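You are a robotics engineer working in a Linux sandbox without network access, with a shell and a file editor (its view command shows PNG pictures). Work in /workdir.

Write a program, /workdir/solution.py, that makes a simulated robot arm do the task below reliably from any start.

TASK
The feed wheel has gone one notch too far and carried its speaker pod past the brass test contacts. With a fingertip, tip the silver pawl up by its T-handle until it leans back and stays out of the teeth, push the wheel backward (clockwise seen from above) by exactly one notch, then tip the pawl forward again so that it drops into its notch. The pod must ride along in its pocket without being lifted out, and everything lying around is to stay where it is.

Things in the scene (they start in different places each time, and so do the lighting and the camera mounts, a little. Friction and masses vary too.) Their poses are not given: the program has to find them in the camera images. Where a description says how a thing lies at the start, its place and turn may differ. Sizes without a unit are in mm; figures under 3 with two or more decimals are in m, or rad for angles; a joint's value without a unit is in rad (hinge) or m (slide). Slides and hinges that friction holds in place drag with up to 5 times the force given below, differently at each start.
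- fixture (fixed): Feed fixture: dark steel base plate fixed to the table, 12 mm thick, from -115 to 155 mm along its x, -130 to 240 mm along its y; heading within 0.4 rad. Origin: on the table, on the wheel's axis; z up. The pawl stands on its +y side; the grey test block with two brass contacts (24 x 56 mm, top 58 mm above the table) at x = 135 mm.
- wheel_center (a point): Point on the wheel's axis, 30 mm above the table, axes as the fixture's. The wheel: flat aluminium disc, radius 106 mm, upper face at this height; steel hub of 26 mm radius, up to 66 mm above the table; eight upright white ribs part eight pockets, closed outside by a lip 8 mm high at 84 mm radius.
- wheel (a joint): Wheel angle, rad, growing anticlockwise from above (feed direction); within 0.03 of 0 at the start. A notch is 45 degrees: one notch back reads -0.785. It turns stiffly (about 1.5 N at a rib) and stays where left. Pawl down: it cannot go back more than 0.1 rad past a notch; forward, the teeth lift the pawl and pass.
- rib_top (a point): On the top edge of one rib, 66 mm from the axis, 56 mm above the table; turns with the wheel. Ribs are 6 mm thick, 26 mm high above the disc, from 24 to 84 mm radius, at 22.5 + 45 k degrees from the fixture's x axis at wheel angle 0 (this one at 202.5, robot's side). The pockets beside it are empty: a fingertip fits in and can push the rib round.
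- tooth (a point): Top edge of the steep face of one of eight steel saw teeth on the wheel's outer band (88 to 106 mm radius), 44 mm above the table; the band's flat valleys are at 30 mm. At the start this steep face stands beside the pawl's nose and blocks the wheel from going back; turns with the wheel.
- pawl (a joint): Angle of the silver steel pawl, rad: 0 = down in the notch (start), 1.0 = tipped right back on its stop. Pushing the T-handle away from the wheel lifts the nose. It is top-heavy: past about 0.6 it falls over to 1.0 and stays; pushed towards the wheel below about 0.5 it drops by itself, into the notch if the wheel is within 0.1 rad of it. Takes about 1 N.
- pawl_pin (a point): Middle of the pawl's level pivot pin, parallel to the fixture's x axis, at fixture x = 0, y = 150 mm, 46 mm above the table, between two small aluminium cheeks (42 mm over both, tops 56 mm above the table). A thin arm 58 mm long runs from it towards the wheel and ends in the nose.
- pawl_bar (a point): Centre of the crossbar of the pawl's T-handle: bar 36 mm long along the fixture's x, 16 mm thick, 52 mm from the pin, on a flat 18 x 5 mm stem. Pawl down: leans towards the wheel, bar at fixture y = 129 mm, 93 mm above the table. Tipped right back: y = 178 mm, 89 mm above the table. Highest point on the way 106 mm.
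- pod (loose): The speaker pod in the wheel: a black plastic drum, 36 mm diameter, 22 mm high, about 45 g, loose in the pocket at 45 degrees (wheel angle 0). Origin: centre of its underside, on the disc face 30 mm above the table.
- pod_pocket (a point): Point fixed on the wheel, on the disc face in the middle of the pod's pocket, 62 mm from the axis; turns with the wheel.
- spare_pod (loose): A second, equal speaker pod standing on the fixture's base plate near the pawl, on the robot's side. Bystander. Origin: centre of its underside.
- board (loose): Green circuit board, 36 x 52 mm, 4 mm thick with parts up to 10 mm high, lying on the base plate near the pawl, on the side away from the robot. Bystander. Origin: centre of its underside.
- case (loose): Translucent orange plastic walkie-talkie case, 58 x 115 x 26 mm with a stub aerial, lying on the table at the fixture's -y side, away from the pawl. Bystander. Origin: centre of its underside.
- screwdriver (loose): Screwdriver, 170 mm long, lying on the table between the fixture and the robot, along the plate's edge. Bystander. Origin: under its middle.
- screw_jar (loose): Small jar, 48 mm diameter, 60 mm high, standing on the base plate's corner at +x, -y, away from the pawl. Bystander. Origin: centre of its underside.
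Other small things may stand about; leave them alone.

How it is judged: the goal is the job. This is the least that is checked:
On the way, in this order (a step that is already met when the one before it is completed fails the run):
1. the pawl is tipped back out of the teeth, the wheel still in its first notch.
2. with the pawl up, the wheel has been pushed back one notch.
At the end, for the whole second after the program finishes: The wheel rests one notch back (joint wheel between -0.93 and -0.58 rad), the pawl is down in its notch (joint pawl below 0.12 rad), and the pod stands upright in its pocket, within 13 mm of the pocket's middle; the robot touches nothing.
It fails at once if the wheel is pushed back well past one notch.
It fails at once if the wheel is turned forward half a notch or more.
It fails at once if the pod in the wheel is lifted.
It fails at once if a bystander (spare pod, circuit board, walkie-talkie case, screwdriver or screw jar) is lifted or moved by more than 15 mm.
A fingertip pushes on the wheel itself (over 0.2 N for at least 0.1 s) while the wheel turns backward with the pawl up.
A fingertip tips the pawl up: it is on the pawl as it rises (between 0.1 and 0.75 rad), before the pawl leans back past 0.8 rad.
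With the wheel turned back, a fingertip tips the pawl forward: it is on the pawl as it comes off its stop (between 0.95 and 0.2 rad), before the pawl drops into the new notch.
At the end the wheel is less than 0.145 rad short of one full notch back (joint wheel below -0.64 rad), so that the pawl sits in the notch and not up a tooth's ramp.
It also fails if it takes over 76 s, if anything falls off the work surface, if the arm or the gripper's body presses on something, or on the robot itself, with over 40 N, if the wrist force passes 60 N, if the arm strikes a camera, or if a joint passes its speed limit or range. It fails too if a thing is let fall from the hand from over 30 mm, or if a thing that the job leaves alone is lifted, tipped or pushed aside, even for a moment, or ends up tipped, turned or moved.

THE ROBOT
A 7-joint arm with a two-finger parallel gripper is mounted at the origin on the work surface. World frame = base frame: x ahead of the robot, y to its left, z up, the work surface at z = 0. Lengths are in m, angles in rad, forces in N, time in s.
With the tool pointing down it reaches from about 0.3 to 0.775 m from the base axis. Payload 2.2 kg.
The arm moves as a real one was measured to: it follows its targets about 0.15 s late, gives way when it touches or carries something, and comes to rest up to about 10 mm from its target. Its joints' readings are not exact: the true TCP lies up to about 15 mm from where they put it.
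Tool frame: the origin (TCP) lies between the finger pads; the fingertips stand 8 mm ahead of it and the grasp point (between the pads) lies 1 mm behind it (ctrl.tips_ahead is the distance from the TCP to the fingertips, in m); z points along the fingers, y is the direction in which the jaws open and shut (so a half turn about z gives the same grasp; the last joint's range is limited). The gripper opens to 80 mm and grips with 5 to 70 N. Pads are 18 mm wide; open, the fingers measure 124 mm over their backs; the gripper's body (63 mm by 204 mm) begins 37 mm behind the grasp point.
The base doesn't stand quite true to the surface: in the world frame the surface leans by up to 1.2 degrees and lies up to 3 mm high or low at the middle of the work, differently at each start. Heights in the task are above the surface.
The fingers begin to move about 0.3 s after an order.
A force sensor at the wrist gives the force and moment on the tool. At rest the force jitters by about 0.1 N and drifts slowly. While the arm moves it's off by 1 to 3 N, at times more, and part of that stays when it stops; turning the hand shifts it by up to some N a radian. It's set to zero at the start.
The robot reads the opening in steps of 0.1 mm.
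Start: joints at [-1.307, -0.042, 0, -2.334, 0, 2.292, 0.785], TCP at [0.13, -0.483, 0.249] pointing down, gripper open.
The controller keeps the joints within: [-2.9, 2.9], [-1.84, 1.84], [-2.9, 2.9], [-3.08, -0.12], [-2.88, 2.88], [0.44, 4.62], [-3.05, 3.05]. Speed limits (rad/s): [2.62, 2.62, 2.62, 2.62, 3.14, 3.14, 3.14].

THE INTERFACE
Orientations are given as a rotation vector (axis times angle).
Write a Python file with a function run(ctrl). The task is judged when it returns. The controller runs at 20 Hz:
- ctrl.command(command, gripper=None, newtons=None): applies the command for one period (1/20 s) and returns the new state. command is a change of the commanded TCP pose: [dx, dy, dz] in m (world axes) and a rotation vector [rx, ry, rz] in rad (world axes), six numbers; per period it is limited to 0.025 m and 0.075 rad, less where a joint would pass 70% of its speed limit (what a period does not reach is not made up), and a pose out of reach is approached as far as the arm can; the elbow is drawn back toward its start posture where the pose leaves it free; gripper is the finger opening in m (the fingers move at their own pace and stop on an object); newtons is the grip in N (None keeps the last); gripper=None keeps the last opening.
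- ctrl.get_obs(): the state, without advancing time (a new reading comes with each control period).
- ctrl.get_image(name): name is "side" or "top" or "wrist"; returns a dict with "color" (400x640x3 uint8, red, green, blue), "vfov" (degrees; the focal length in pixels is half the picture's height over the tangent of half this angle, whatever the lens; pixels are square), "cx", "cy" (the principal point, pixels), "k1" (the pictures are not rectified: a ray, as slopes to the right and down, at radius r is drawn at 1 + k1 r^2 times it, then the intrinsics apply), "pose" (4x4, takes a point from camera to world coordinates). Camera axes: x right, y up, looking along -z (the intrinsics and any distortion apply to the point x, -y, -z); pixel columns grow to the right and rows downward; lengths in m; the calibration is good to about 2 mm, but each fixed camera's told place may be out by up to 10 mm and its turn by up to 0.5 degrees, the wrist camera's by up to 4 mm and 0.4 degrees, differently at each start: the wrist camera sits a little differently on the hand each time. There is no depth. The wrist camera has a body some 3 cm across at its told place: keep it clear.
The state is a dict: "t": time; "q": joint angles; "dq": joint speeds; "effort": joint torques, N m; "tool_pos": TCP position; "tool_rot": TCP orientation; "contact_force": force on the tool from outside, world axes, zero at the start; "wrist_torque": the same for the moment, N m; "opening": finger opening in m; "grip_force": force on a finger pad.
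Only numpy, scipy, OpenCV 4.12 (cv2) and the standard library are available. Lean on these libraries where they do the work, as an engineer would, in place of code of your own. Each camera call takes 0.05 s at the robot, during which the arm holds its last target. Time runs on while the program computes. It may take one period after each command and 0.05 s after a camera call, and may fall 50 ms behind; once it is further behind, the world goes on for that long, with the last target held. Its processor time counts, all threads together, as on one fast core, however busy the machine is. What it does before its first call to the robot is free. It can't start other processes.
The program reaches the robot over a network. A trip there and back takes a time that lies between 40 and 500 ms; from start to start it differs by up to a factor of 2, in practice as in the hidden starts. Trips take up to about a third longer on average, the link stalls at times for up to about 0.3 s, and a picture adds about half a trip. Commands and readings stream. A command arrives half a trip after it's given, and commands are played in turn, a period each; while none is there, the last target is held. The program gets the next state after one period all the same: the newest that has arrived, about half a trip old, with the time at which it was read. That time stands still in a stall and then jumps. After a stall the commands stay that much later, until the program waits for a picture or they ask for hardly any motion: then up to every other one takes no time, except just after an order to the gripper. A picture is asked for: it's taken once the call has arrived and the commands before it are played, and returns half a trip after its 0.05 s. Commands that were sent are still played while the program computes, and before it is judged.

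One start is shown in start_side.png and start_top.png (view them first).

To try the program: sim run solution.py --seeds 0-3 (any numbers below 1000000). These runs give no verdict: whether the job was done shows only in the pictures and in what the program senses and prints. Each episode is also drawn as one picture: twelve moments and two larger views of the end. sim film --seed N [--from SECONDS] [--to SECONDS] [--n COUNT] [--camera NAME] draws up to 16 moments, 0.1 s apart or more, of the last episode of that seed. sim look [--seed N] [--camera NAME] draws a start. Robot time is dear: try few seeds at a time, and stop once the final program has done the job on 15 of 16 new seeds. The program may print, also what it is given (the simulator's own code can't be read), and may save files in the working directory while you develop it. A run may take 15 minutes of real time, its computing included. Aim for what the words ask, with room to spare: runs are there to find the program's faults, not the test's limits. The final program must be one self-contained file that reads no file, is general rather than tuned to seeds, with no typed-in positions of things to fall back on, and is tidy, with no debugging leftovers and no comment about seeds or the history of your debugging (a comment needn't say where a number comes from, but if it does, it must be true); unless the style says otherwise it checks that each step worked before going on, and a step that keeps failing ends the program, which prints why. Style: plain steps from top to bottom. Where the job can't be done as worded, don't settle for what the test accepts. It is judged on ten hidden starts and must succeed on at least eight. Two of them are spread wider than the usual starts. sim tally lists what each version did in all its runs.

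```bash
cd /workdir; ls -la; sim --help; nproc
```

View /workdir/start_side.png

View /workdir/start_top.png

```text
total 668
drwxr-xr-x  3 agent agent   4096 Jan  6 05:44 .
drwxr-xr-x 23 root  root    4096 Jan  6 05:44 ..
drwxr-xr-x  2 agent agent   4096 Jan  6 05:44 pics
-rw-r--r--  1 agent agent 341785 Jan  1  1970 start_side.png
-rw-r--r--  1 agent agent 327587 Jan  1  1970 start_top.png
usage: sim [-h] {run,look,film,tally} ...

positional arguments:
  {run,look,film,tally}

options:
  -h, --help            show this help message and exit
4
```

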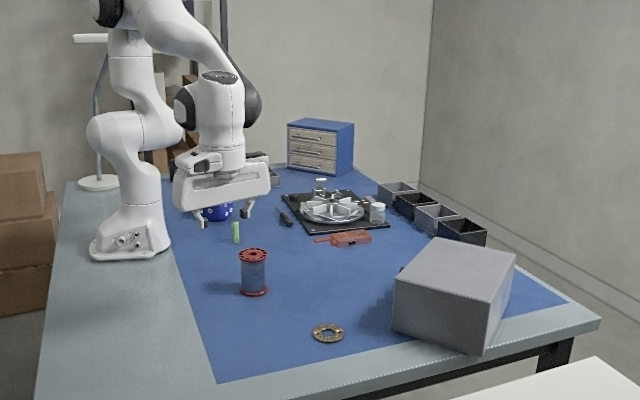

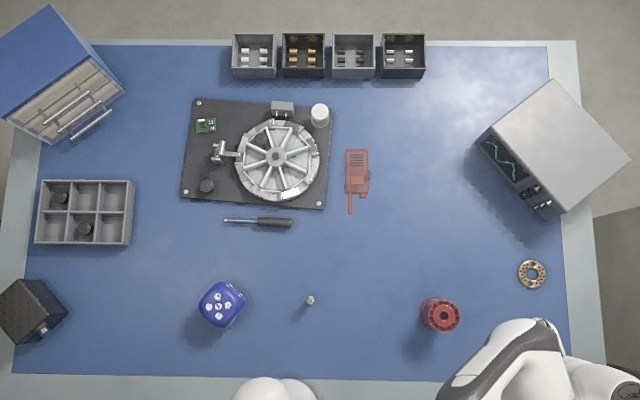

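```bash
cd /workdir; for c in run look film tally; do sim $c --help; done; ls pics; sim look --seed 1; sim look --seed 2 --camera top;  sim look --seed 2 --camera wrist; ls pics; python3 -c "import cv2,scipy,sys;print(cv2.__version__,scipy.__version__,sys.version)"; python3 -c "import matplotlib"
```

```text
usage: sim run [-h] [--seeds SEEDS] [--film] program

positional arguments:
  program

options:
  -h, --help     show this help message and exit
  --seeds SEEDS
  --film
usage: sim look [-h] [--seed SEED] [--camera CAMERA]

options:
  -h, --help       show this help message and exit
  --seed SEED
  --camera CAMERA
usage: sim film [-h] [--seed SEED] [--from START] [--to STOP] [--n N]
                [--camera CAMERA]

options:
  -h, --help       show this help message and exit
  --seed SEED
  --from START
  --to STOP
  --n N
  --camera CAMERA
usage: sim tally [-h] [program]

positional arguments:
  program

options:
  -h, --help  show this help message and exit
picture: /workdir/pics/look_1.png
picture: /workdir/pics/look_2.png
picture: /workdir/pics/look_3.png
look_1.png
look_2.png
look_3.png
4.12.0 1.16.1 3.13.15 (main, Aug  5 2026, 12:25:43) [GCC 15.3.0]
Traceback (most recent call last):
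  File "<string>", line 1, in <module>
    import matplotlib
ModuleNotFoundError: No module named 'matplotlib'
```

View /workdir/pics/look_1.png

View /workdir/pics/look_2.png

View /workdir/pics/look_3.png

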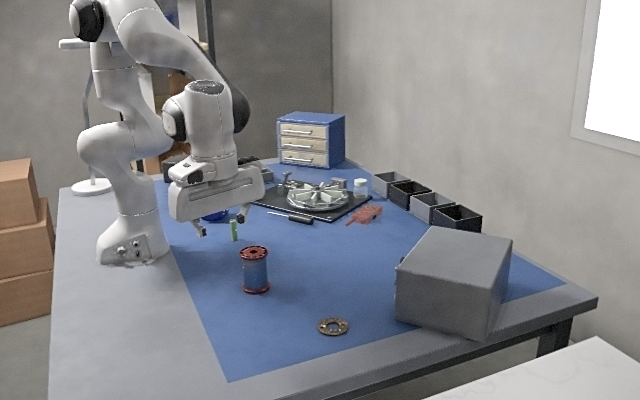

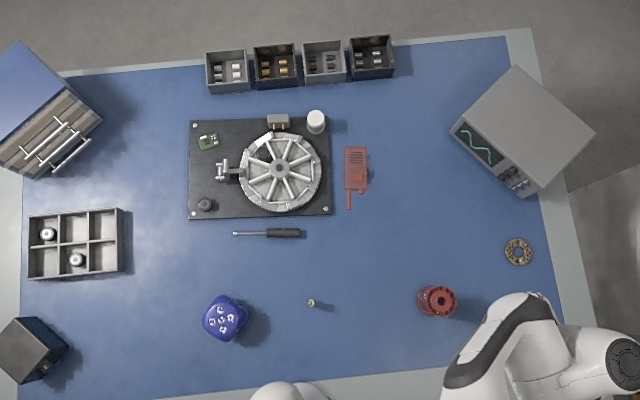

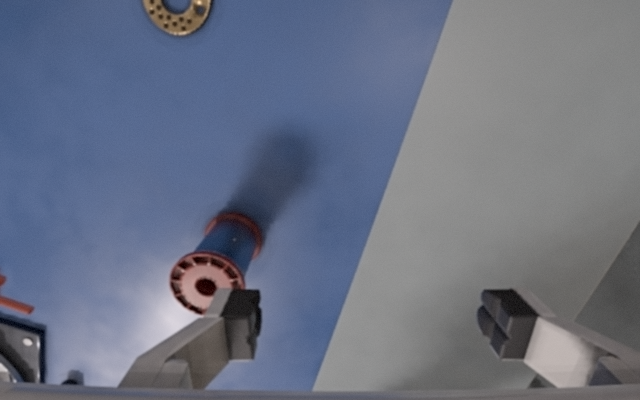

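```bash
mkdir -p /workdir/d; cd /workdir; cat > probe.py <<'E'
import numpy as np, pickle, time, os
from scipy.spatial.transform import Rotation as R
def run(ctrl):
    np.set_printoptions(precision=4,suppress=True)
    o=ctrl.get_obs(); print(o, ctrl.tips_ahead, [a for a in dir(ctrl) if a[0]!='_'])
    D={}
    for n in ('top','side','wrist'):
        im=ctrl.get_image(n); D[n]=(im,ctrl.get_obs()); print(n,{k:v for k,v in im.items() if k!='color'}, ctrl.get_obs()['t'])
    pickle.dump(D,open('/workdir/d/p%d.pkl'%int(abs(D['top'][0]['pose'][0,3])*1e6),'wb'))
E
sim run probe.py --seeds 0-1; ls d
```

```text
seed 0: ran (1.94 s)
  peaks (forces smoothed over 0.04 s; joint_speed as a share of its limit): {'wrist_N': 0.06, 'joint_speed': 0.0}
  printed:
    {'t': 0.0, 'q': array([-1.3071, -0.0424,  0.0002, -2.3364, -0.    ,  2.2923,  0.7854]), 'dq': array([-0.0013, -0.0007, -0.0012,  0.    ,  0.0008,  0.0019,  0.0003]), 'effort': array([ -0.0911, -26.7904,  -0.1162,  21.1973,   0.4701,   2.4   ,
             0.0489]), 'tool_pos': array([ 0.1302, -0.4819,  0.2486]), 'tool_rot': array([-2.4936,  1.9093,  0.0021]), 'contact_force': array([0., 0., 0.]), 'wrist_torque': array([-0.0027, -0.0017, -0.004 ]), 'grip_force': 0.0, 'opening': 0.08054599999999999} 0.008 ['MotionError', 'command', 'get_image', 'get_obs', 'tips_ahead']
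    top {'vfov': 45.48475909955359, 'cx': 314.68442703720126, 'cy': 195.68823011275654, 'k1': 0.010718493155702532, 'pose': array([[-0.0284,  0.9781, -0.2064,  0.2769],
           [-0.9995, -0.0306, -0.0074, -0.098 ],
           [-0.0136,  0.2061,  0.9784,  1.2039],
           [ 0.    ,  0.    ,  0.    ,  1.    ]])} 0.15
    side {'vfov': 40.8477195238873, 'cx': 314.9755420394614, 'cy': 202.54582530757946, 'k1': -0.07370806025112603, 'pose': array([[ 0.9229,  0.1282, -0.363 , -0.0817],
           [-0.3849,  0.3092, -0.8696, -1.5085],
           [ 0.0008,  0.9423,  0.3347,  0.6295],
           [ 0.    ,  0.    ,  0.    ,  1.    ]])} 0.375
    wrist {'vfov': 66.44841643172236, 'cx': 315.52955151662076, 'cy': 196.9027183318839, 'k1': -0.03511442700930949, 'pose': array([[-0.9653,  0.2465,  0.0866,  0.1667],
           [-0.2612, -0.9115, -0.3178, -0.5449],
           [ 0.0006, -0.3294,  0.9442,  0.3322],
           [ 0.    ,  0.    ,  0.    ,  1.    ]])} 0.5917
seed 1: ran (2.19 s)
  peaks (forces smoothed over 0.04 s; joint_speed as a share of its limit): {'wrist_N': 0.05, 'joint_speed': 0.0}
  printed:
    {'t': 0.0, 'q': array([-1.3071, -0.0424,  0.0001, -2.3364,  0.    ,  2.2924,  0.7854]), 'dq': array([-0.0012,  0.0004,  0.0014,  0.001 ,  0.0006,  0.001 ,  0.0006]), 'effort': array([  0.4386, -26.9462,   0.4297,  21.1261,   0.4691,   2.3892,
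             0.048 ]), 'tool_pos': array([ 0.1302, -0.4819,  0.2486]), 'tool_rot': array([-2.4935,  1.9094,  0.002 ]), 'contact_force': array([0., 0., 0.]), 'wrist_torque': array([ 0.004 , -0.009 ,  0.0027]), 'grip_force': 0.0, 'opening': 0.08054599999999999} 0.008 ['MotionError', 'command', 'get_image', 'get_obs', 'tips_ahead']
    top {'vfov': 45.48475909955359, 'cx': 314.68442703720126, 'cy': 195.68823011275654, 'k1': 0.010718493155702532, 'pose': array([[-0.0401,  0.9792, -0.1987,  0.2742],
           [-0.9991, -0.0414, -0.0022, -0.0712],
           [-0.0104,  0.1984,  0.9801,  1.223 ],
           [ 0.    ,  0.    ,  0.    ,  1.    ]])} 0.2
    side {'vfov': 40.8477195238873, 'cx': 314.9755420394614, 'cy': 202.54582530757946, 'k1': -0.07370806025112603, 'pose': array([[ 0.9164,  0.1802, -0.3573, -0.0712],
           [-0.398 ,  0.3174, -0.8607, -1.4868],
           [-0.0417,  0.931 ,  0.3626,  0.6684],
           [ 0.    ,  0.    ,  0.    ,  1.    ]])} 0.525
    wrist {'vfov': 66.44841643172236, 'cx': 315.52955151662076, 'cy': 196.9027183318839, 'k1': -0.03511442700930949, 'pose': array([[-0.9653,  0.2464,  0.0866,  0.1666],
           [-0.2612, -0.9115, -0.3178, -0.5449],
           [ 0.0006, -0.3294,  0.9442,  0.3322],
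           [ 0.    ,  0.    ,  0.    ,  1.    ]])} 0.825
2 run
p274236.pkl
p276875.pkl
```

```bash
cd /workdir; for s in 3 4 5 6 7 8 9 10 11 12 13 14; do sim look --seed $s --camera top; done >/dev/null; python3 -c "
import cv2,numpy as np
I=[cv2.imread('pics/look_%d.png'%i) for i in range(4,16)]
cv2.imwrite('d/m.png',np.vstack([np.hstack(I[i:i+3]) for i in range(0,12,3)]))"
```

View /workdir/d/m.png

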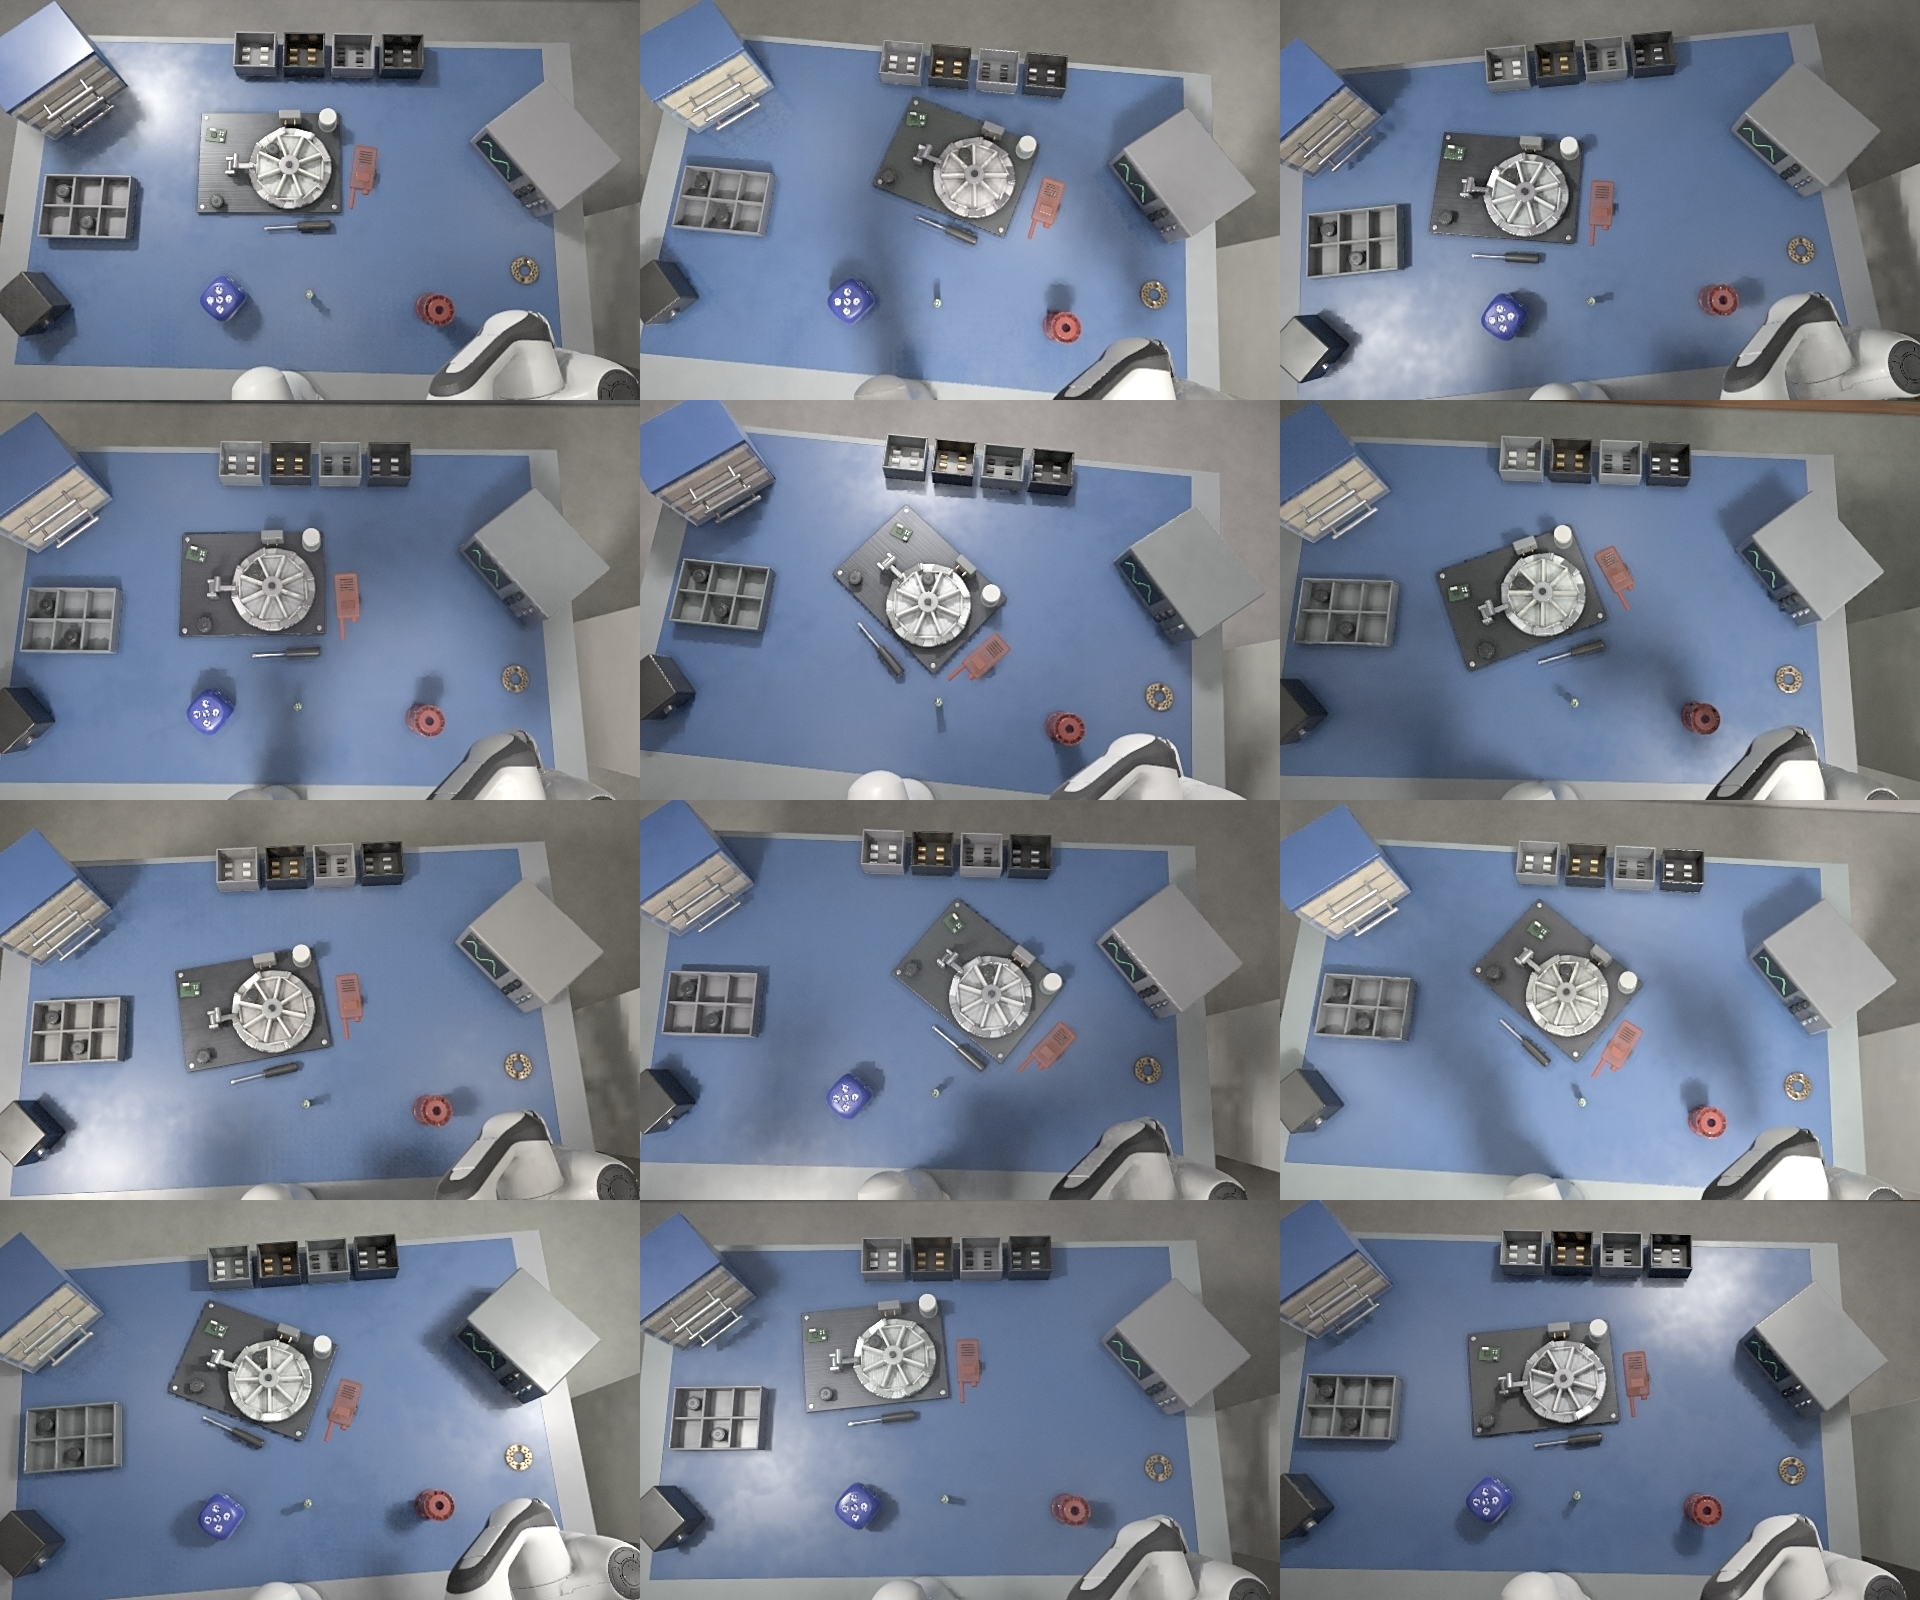

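```bash
cd /workdir; cat > base.py <<'E'
import numpy as np, cv2, pickle
from scipy.spatial.transform import Rotation as R, Slerp
def project(im, P):
    T=im['pose']; c=(np.asarray(P)-T[:3,3])@T[:3,:3]
    s=np.stack([c[...,0],-c[...,1]],-1)/-c[...,2:]
    f=im['color'].shape[0]/2/np.tan(np.radians(im['vfov'])/2)
    return f*s*(1+im['k1']*(s**2).sum(-1,keepdims=True))+[im['cx'],im['cy']]
def coarse(im):
    st=0.004
    xs=np.arange(0.05,1.05,st); ys=np.arange(-0.6,0.65,st)
    X,Y=np.meshgrid(xs,ys,indexing='ij')
    uv=project(im,np.stack([X,Y,np.full_like(X,0.025)],-1)).astype(np.float32)
    c=cv2.remap(cv2.GaussianBlur(im['color'],(0,0),0.8),uv,None,cv2.INTER_LINEAR,borderMode=cv2.BORDER_REPLICATE).astype(np.float32)
    g=np.log(c.mean(2)+10)
    k=np.arange(-75,76)*st; U,V=np.meshgrid(k,k,indexing='ij'); best=(-1,)
    for h in np.arange(-1,1.01,0.05):
        x=U*np.cos(h)+V*np.sin(h); y=-U*np.sin(h)+V*np.cos(h)
        d=np.maximum(abs(x-0.02)-0.135,abs(y-0.055)-0.185)
        t=np.where(np.hypot(x,y)<0.106,1.,np.where(d<0,-1.,0.)); m=d<0.02
        t=((t-t[m].mean())*m).astype(np.float32)
        s=cv2.matchTemplate(g,t,cv2.TM_CCORR)/(t**2).sum()
        _,v,_,(j,i)=cv2.minMaxLoc(s)
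        if v>best[0]: best=(v,xs[i+75],ys[j+75],h)
    return best
def down(yaw): return R.from_euler('z',yaw)*R.from_euler('x',np.pi)
E
cat base.py > probe.py; cat >> probe.py <<'E'
def run(ctrl):
    np.set_printoptions(precision=4,suppress=True)
    o=ctrl.get_obs(); S={'p':o['tool_pos'].copy(),'r':R.from_rotvec(o['tool_rot'])}; L=[]; V=[]
    top=ctrl.get_image('top'); v,x,y,h=coarse(top); print(v,x,y,h,ctrl.get_obs()['t'])
    def step(p,r,g=None):
        o=ctrl.command(np.r_[p-S['p'],(r*S['r'].inv()).as_rotvec()],gripper=g); S['p']=p;S['r']=r; L.append((p,r.as_rotvec(),o)); return o
    def move(p,r,v=0.2,g=None):
        p0,r0=S['p'],S['r']; w=(r*r0.inv()).as_rotvec()
        n=int(20*max(1.5*np.linalg.norm(p-p0)/v,1.5*np.linalg.norm(w)/1.0,0.3))
        for i in range(1,n+1):
            s=i/n; s=s*s*(3-2*s); step(p0+s*(p-p0),R.from_rotvec(s*w)*r0,g)
        for i in range(14): o=step(p,r)
        print(round(o['t'],2),'err',(o['tool_pos']-p)*1e3,(R.from_rotvec(o['tool_rot'])*r.inv()).as_rotvec(),o['contact_force'],o['q'])
    F=lambda a,b,c: np.array([x,y,0])+R.from_euler('z',h).apply([a,b,c])
    def shot(): im=ctrl.get_image('wrist'); V.append((im,ctrl.get_obs()))
    move(F(0,0.05,0.27),down(h),0.3,0.0); shot()
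    move(F(0,0.05,0.27),down(h+np.pi/2)); shot()
    move(F(0,0.03,0.2),down(h+np.pi/2)); shot()
    move(F(0,0.03,0.2),down(h)); shot()
    move(F(0,0.1,0.135),down(h+np.pi/2)); shot()
    for i in range(4): move(F(0,0.102+0.002*i,0.135),down(h+np.pi/2))
    for i in range(4): move(F(0,0.106-0.002*i,0.135),down(h+np.pi/2))
    move(F(-0.045,-0.045,0.135),down(h+np.pi/2+0.39)); shot()
    move(F(-0.06,0.0,0.10),down(h+np.pi/2-0.39)); shot()
    move(F(0,0.0,0.135),down(h+np.pi/2)); shot()
    pickle.dump(dict(top=top,side=ctrl.get_image('side'),c=(x,y,h),V=V,L=L),open('/workdir/d/q%d.pkl'%int(abs(top['pose'][0,3])*1e6),'wb'))
E
sim run probe.py --seeds 0-1; python3 -c "
import pickle,glob,cv2,numpy as np
for k,f in enumerate(sorted(glob.glob('d/q*.pkl'))):
    D=pickle.load(open(f,'rb')); I=[v[0]['color'] for v in D['V']]+[D['side']['color']]
    cv2.imwrite('d/m%d.png'%k,np.vstack([np.hstack(I[i:i+3]) for i in range(0,9,3)])[...,::-1])"
```

```text
seed 0: ran (31.07 s)
  peaks (forces smoothed over 0.04 s; joint_speed as a share of its limit): {'wrist_N': 1.93, 'joint_speed': 0.33}
  printed:
    0.25996071100234985 0.5820000000000005 -0.0039999999999994484 0.05000000000000093 0.15
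    4.31 err [-1.275  -0.0318 -1.2855] [ 0.0088 -0.0189 -0.0077] [-0.9137 -0.2934 -0.3471] [-0.2518  0.1536  0.3402 -2.0445 -0.0547  2.2083  0.8593]
    7.6 err [ 0.5813 -2.2443 -2.1624] [-0.0117 -0.0202 -0.0108] [-0.4878 -1.5233 -0.0788] [-0.0997  0.1536  0.1842 -2.0387 -0.0515  2.2083 -0.7122]
    9.03 err [-0.8445 -1.47   -3.6547] [-0.0072  0.0154 -0.0098] [-0.581  -1.7401  0.2367] [-0.0629  0.2656  0.11   -2.0752 -0.0483  2.3229 -0.7488]
    12.28 err [-0.781  -2.529  -3.9844] [-0.0108  0.0163  0.0176] [-0.8489 -0.44   -0.1659] [ 0.1069  0.2656 -0.0663 -2.0746  0.0098  2.3229  0.7538]
    15.57 err [-4.3537 -0.5311  2.1241] [ 0.0033  0.0168 -0.0179] [-0.6842 -1.7965  0.2895] [ 0.0423  0.3734  0.123  -2.0948 -0.0607  2.4486 -0.6132]
    16.77 err [-4.2237 -1.972   1.6944] [-0.0049  0.0149 -0.0114] [-0.675  -1.4658  0.0854] [ 0.0677  0.3734  0.0997 -2.0948 -0.0607  2.4501 -0.6161]
    17.78 err [-4.2496 -2.6088  1.3476] [-0.0101  0.0136 -0.0087] [-0.6519 -1.7673 -0.172 ] [ 0.0957  0.3734  0.0747 -2.0948 -0.0549  2.4514 -0.6185]
    18.78 err [-4.4103 -2.6329  1.1924] [-0.01    0.0134 -0.0087] [-0.5904 -1.5828  0.1119] [ 0.1153  0.3734  0.0583 -2.0948 -0.0453  2.4521 -0.6217]
    19.77 err [-4.601  -2.6979  1.1035] [-0.0098  0.0133 -0.0083] [-0.5956 -1.5505  0.0259] [ 0.1298  0.3734  0.0471 -2.0948 -0.0385  2.4526 -0.6234]
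    20.77 err [-4.4118 -2.4796  1.0402] [-0.0098  0.0134 -0.0087] [-0.4659 -1.5822 -0.0496] [ 0.1355  0.3734  0.0382 -2.0948 -0.0334  2.4527 -0.6296]
    21.77 err [-4.1947 -2.4442  0.9967] [-0.0097  0.0136 -0.0087] [-0.4477 -1.3733 -0.017 ] [ 0.1383  0.3734  0.0318 -2.0948 -0.0297  2.4527 -0.6355]
    22.77 err [-3.9707 -2.4958  0.9557] [-0.0099  0.0137 -0.0088] [-0.4544 -1.3994 -0.1072] [ 0.1393  0.3734  0.0273 -2.0948 -0.0274  2.4527 -0.6406]
    23.78 err [-3.7583 -2.4361  0.937 ] [-0.0101  0.0137 -0.0088] [-0.4367 -1.2838  0.1876] [ 0.1394  0.3734  0.0238 -2.0948 -0.0258  2.4527 -0.645 ]
    25.57 err [ 1.7724 -2.5224 -3.9636] [-0.0108  0.0236 -0.0108] [-0.0856 -1.5025  0.0925] [-0.087   0.2993 -0.0096 -2.2288 -0.0169  2.5055 -1.2971]
    27.64 err [-2.2825 -1.293   1.875 ] [-0.0009  0.0175  0.0192] [-0.9077 -1.2527  0.1544] [ 0.0478  0.3114 -0.0604 -2.3176  0.034   2.6107 -0.504 ]
    29.27 err [-1.6838  0.9188  1.9425] [ 0.0069 -0.0205 -0.0251] [-0.7959 -1.7415  0.0467] [ 0.0037  0.3586 -0.0101 -2.126   0.0173  2.5051 -0.8298]
seed 1: ran (32.21 s, 0.08 s of it while the program computed)
  peaks (forces smoothed over 0.04 s; joint_speed as a share of its limit): {'wrist_N': 1.92, 'joint_speed': 0.32}
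  printed:
    0.20572660863399506 0.5860000000000005 0.12000000000000066 0.5500000000000014 0.275
    4.83 err [-1.2149 -0.4481 -1.2064] [ 0.0114 -0.0178 -0.0175] [-0.022   1.0875  0.1304] [-0.0564  0.1586  0.3492 -2.0386 -0.0601  2.2073  0.5763]
    8.2 err [ 1.0247 -2.1759 -2.2375] [-0.0066 -0.022  -0.0112] [-0.6401  1.0498  0.0541] [ 0.0985  0.1586  0.1898 -2.0325 -0.0528  2.2067 -1.0076]
    9.71 err [-0.573  -1.3198 -3.3175] [-0.0072  0.0116 -0.0101] [-0.6424  1.0676  0.375 ] [ 0.1394  0.2838  0.1136 -2.0479 -0.0488  2.3164 -1.0433]
    13.06 err [-0.2295 -2.8002 -3.7258] [-0.0124  0.0116  0.0175] [-0.1915  1.0295  0.1929] [ 0.3166  0.2838 -0.0717 -2.0475  0.0146  2.3164  0.4554]
    16.43 err [-2.7517 -1.1046  2.3252] [-0.0004  0.0193 -0.0194] [-0.7193  0.6719  0.0905] [ 0.2451  0.3458  0.1211 -2.1378 -0.0548  2.4624 -0.9135]
    17.75 err [-2.0779 -2.125   1.7964] [-0.0068  0.0167 -0.0123] [-0.6064  0.8121  0.2098] [ 0.2681  0.3458  0.1006 -2.1383 -0.0548  2.4638 -0.917 ]
    18.74 err [-1.4738 -2.7082  1.4377] [-0.0135  0.0141 -0.0082] [-0.7924  0.8469  0.1173] [ 0.2955  0.3458  0.0766 -2.1384 -0.0533  2.4645 -0.9176]
    19.74 err [-1.2526 -2.6127  1.1416] [-0.0136  0.0144 -0.0087] [-0.7758  0.6241  0.109 ] [ 0.316   0.3458  0.0594 -2.1387 -0.0439  2.4651 -0.9201]
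    20.75 err [-1.0632 -2.5362  0.8962] [-0.0135  0.0146 -0.0082] [-0.6267  0.6604 -0.0725] [ 0.331   0.3458  0.0479 -2.1392 -0.0374  2.4658 -0.9217]
    21.75 err [-1.3947 -2.4617  0.8537] [-0.0134  0.0144 -0.0088] [-0.696   0.9526  0.1957] [ 0.3369  0.3458  0.0388 -2.1392 -0.0325  2.4662 -0.9276]
    22.75 err [-1.6587 -2.5878  0.8529] [-0.0132  0.0141 -0.0088] [-0.7332  0.9537  0.1737] [ 0.3397  0.3458  0.0324 -2.1392 -0.029   2.4666 -0.9335]
    23.76 err [-1.8894 -2.7973  0.8582] [-0.0133  0.0138 -0.0088] [-0.6979  1.0118  0.2633] [ 0.341   0.3458  0.0276 -2.1392 -0.0267  2.467  -0.9385]
    24.77 err [-2.175  -2.9118  0.8636] [-0.0133  0.0136 -0.0088] [-0.675   0.9549  0.1254] [ 0.341   0.3458  0.0241 -2.1392 -0.0252  2.4673 -0.943 ]
    26.56 err [-4.5563 -2.5921  0.9732] [-0.0153  0.0129 -0.0099] [-0.8109  0.4707 -0.1422] [ 0.109   0.3458 -0.0088 -2.1395 -0.0174  2.4708 -1.6012]
    28.72 err [-2.0972 -1.5797  1.7177] [-0.0033  0.0177  0.0176] [-0.5427  0.8251  0.2879] [ 0.2347  0.3547 -0.0698 -2.2456  0.0448  2.581  -0.8321]
    30.26 err [-1.8348  0.5447  0.219 ] [ 0.0107 -0.0172 -0.0219] [-0.8952  0.9606  0.2167] [ 0.2094  0.4005 -0.0071 -2.0624  0.0156  2.482  -1.1229]
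seed 0 drawn, picture: /workdir/pics/film_4_0.png
seed 1 drawn, picture: /workdir/pics/film_4_1.png
2 run
```

View /workdir/d/m0.png

View /workdir/d/m1.png

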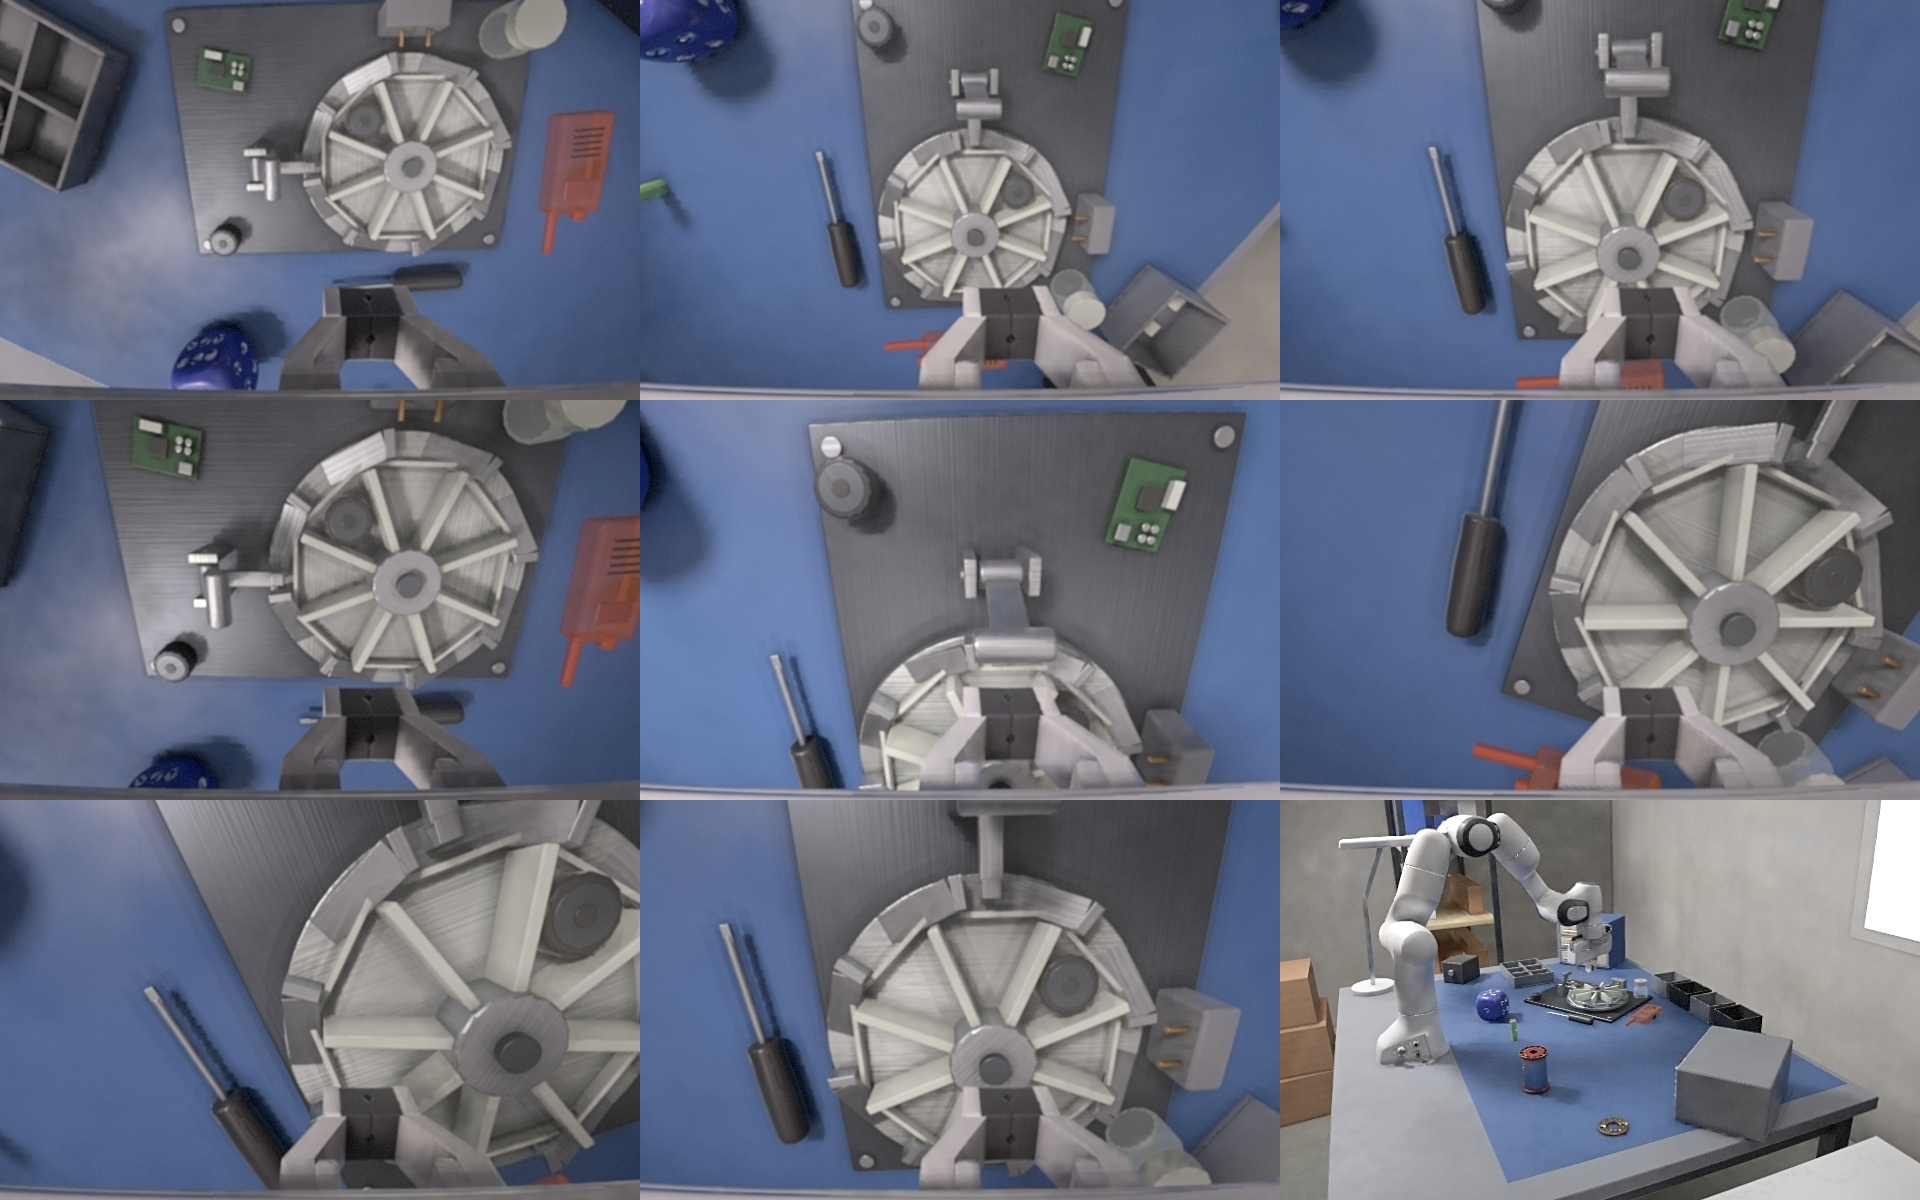

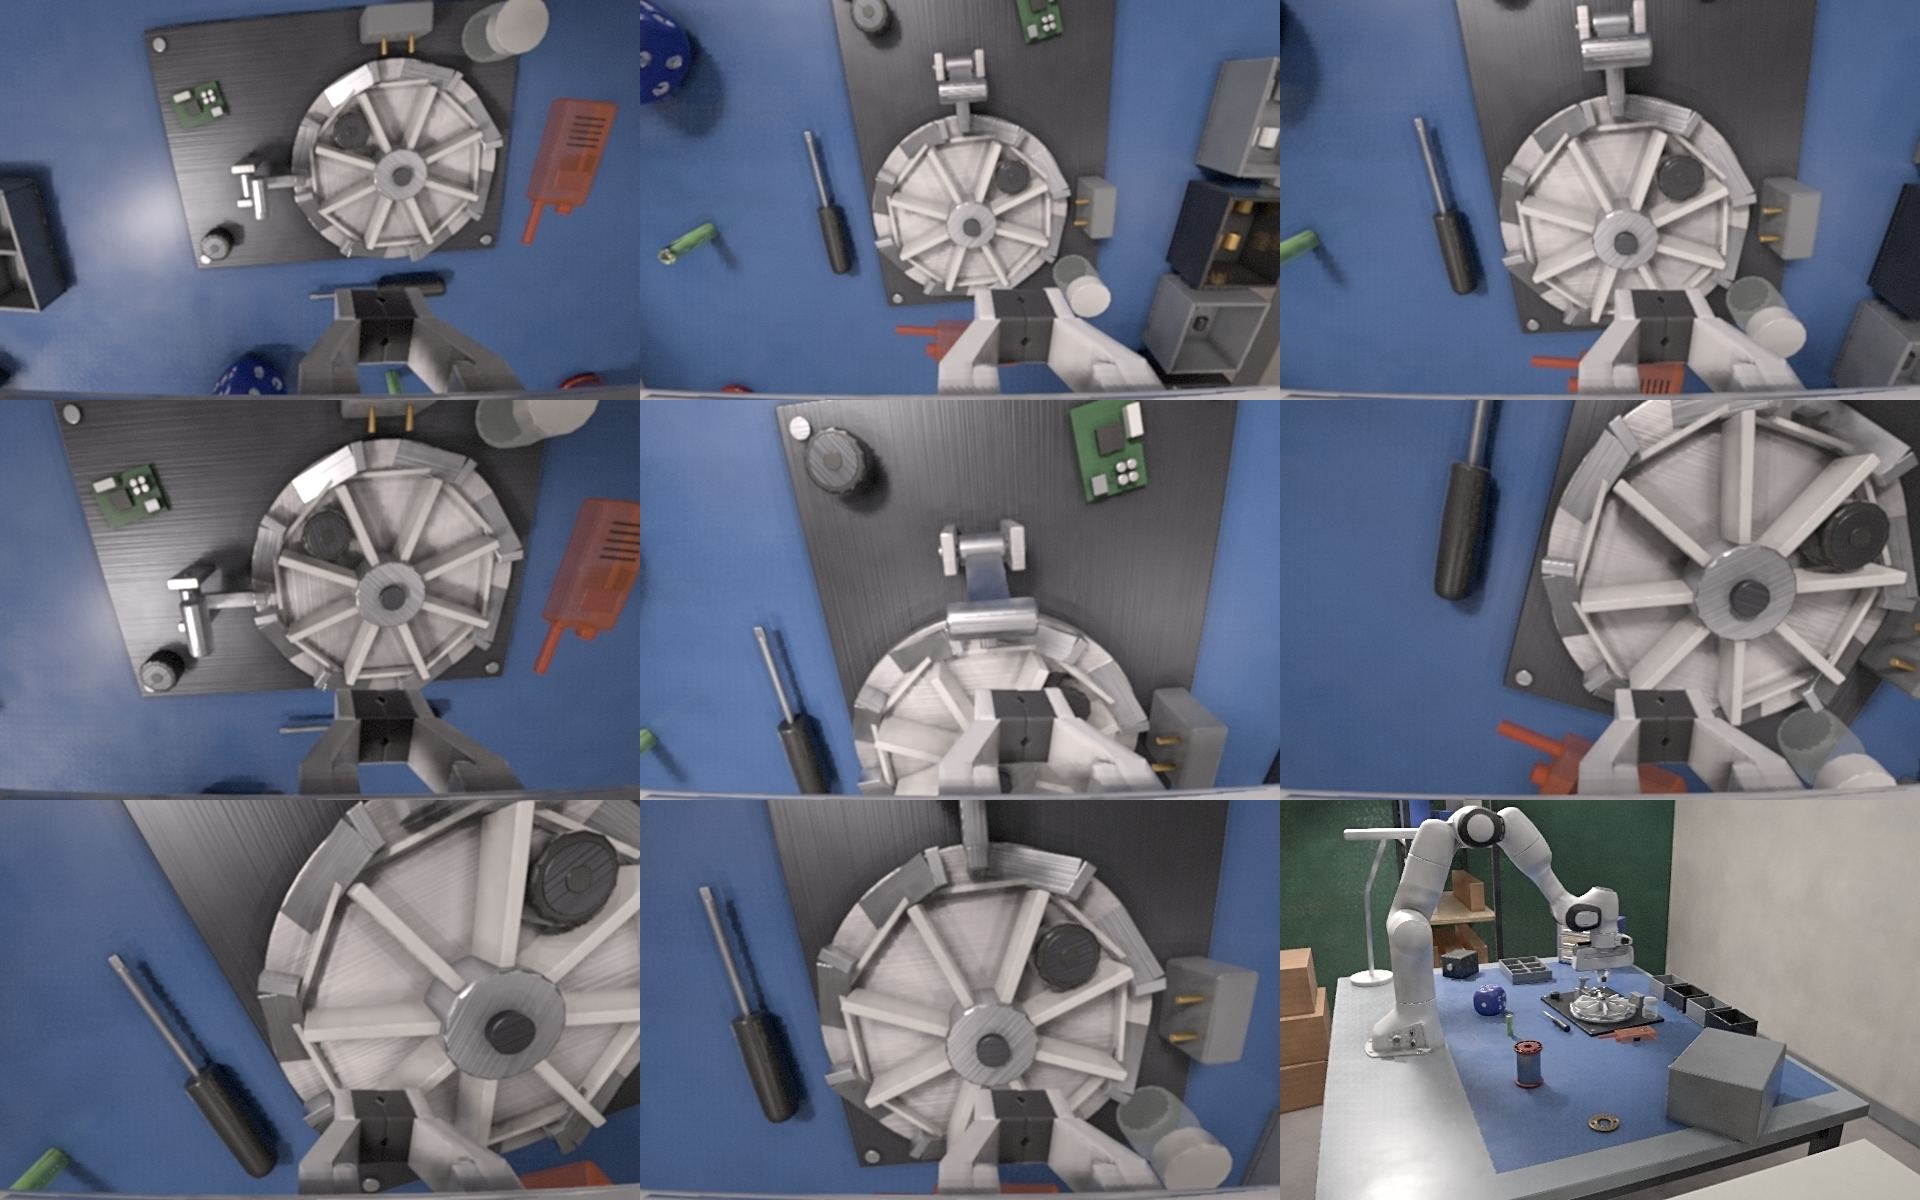

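```bash
cd /workdir; python3 -c "
import cv2,numpy as np
a=cv2.imread('d/m0.png');b=cv2.imread('d/m1.png')
z=lambda m,x,y,w,h,s:cv2.resize(m[y:y+h,x:x+w],None,fx=s,fy=s,interpolation=cv2.INTER_CUBIC)
cv2.imwrite('d/z.png',np.vstack([np.hstack([z(a,1480,10,310,380,3),z(b,1480,0,310,380,3)]),np.hstack([z(a,930,670,155,110,6),z(b,950,670,155,110,6)])]))"
```

View /workdir/d/z.png

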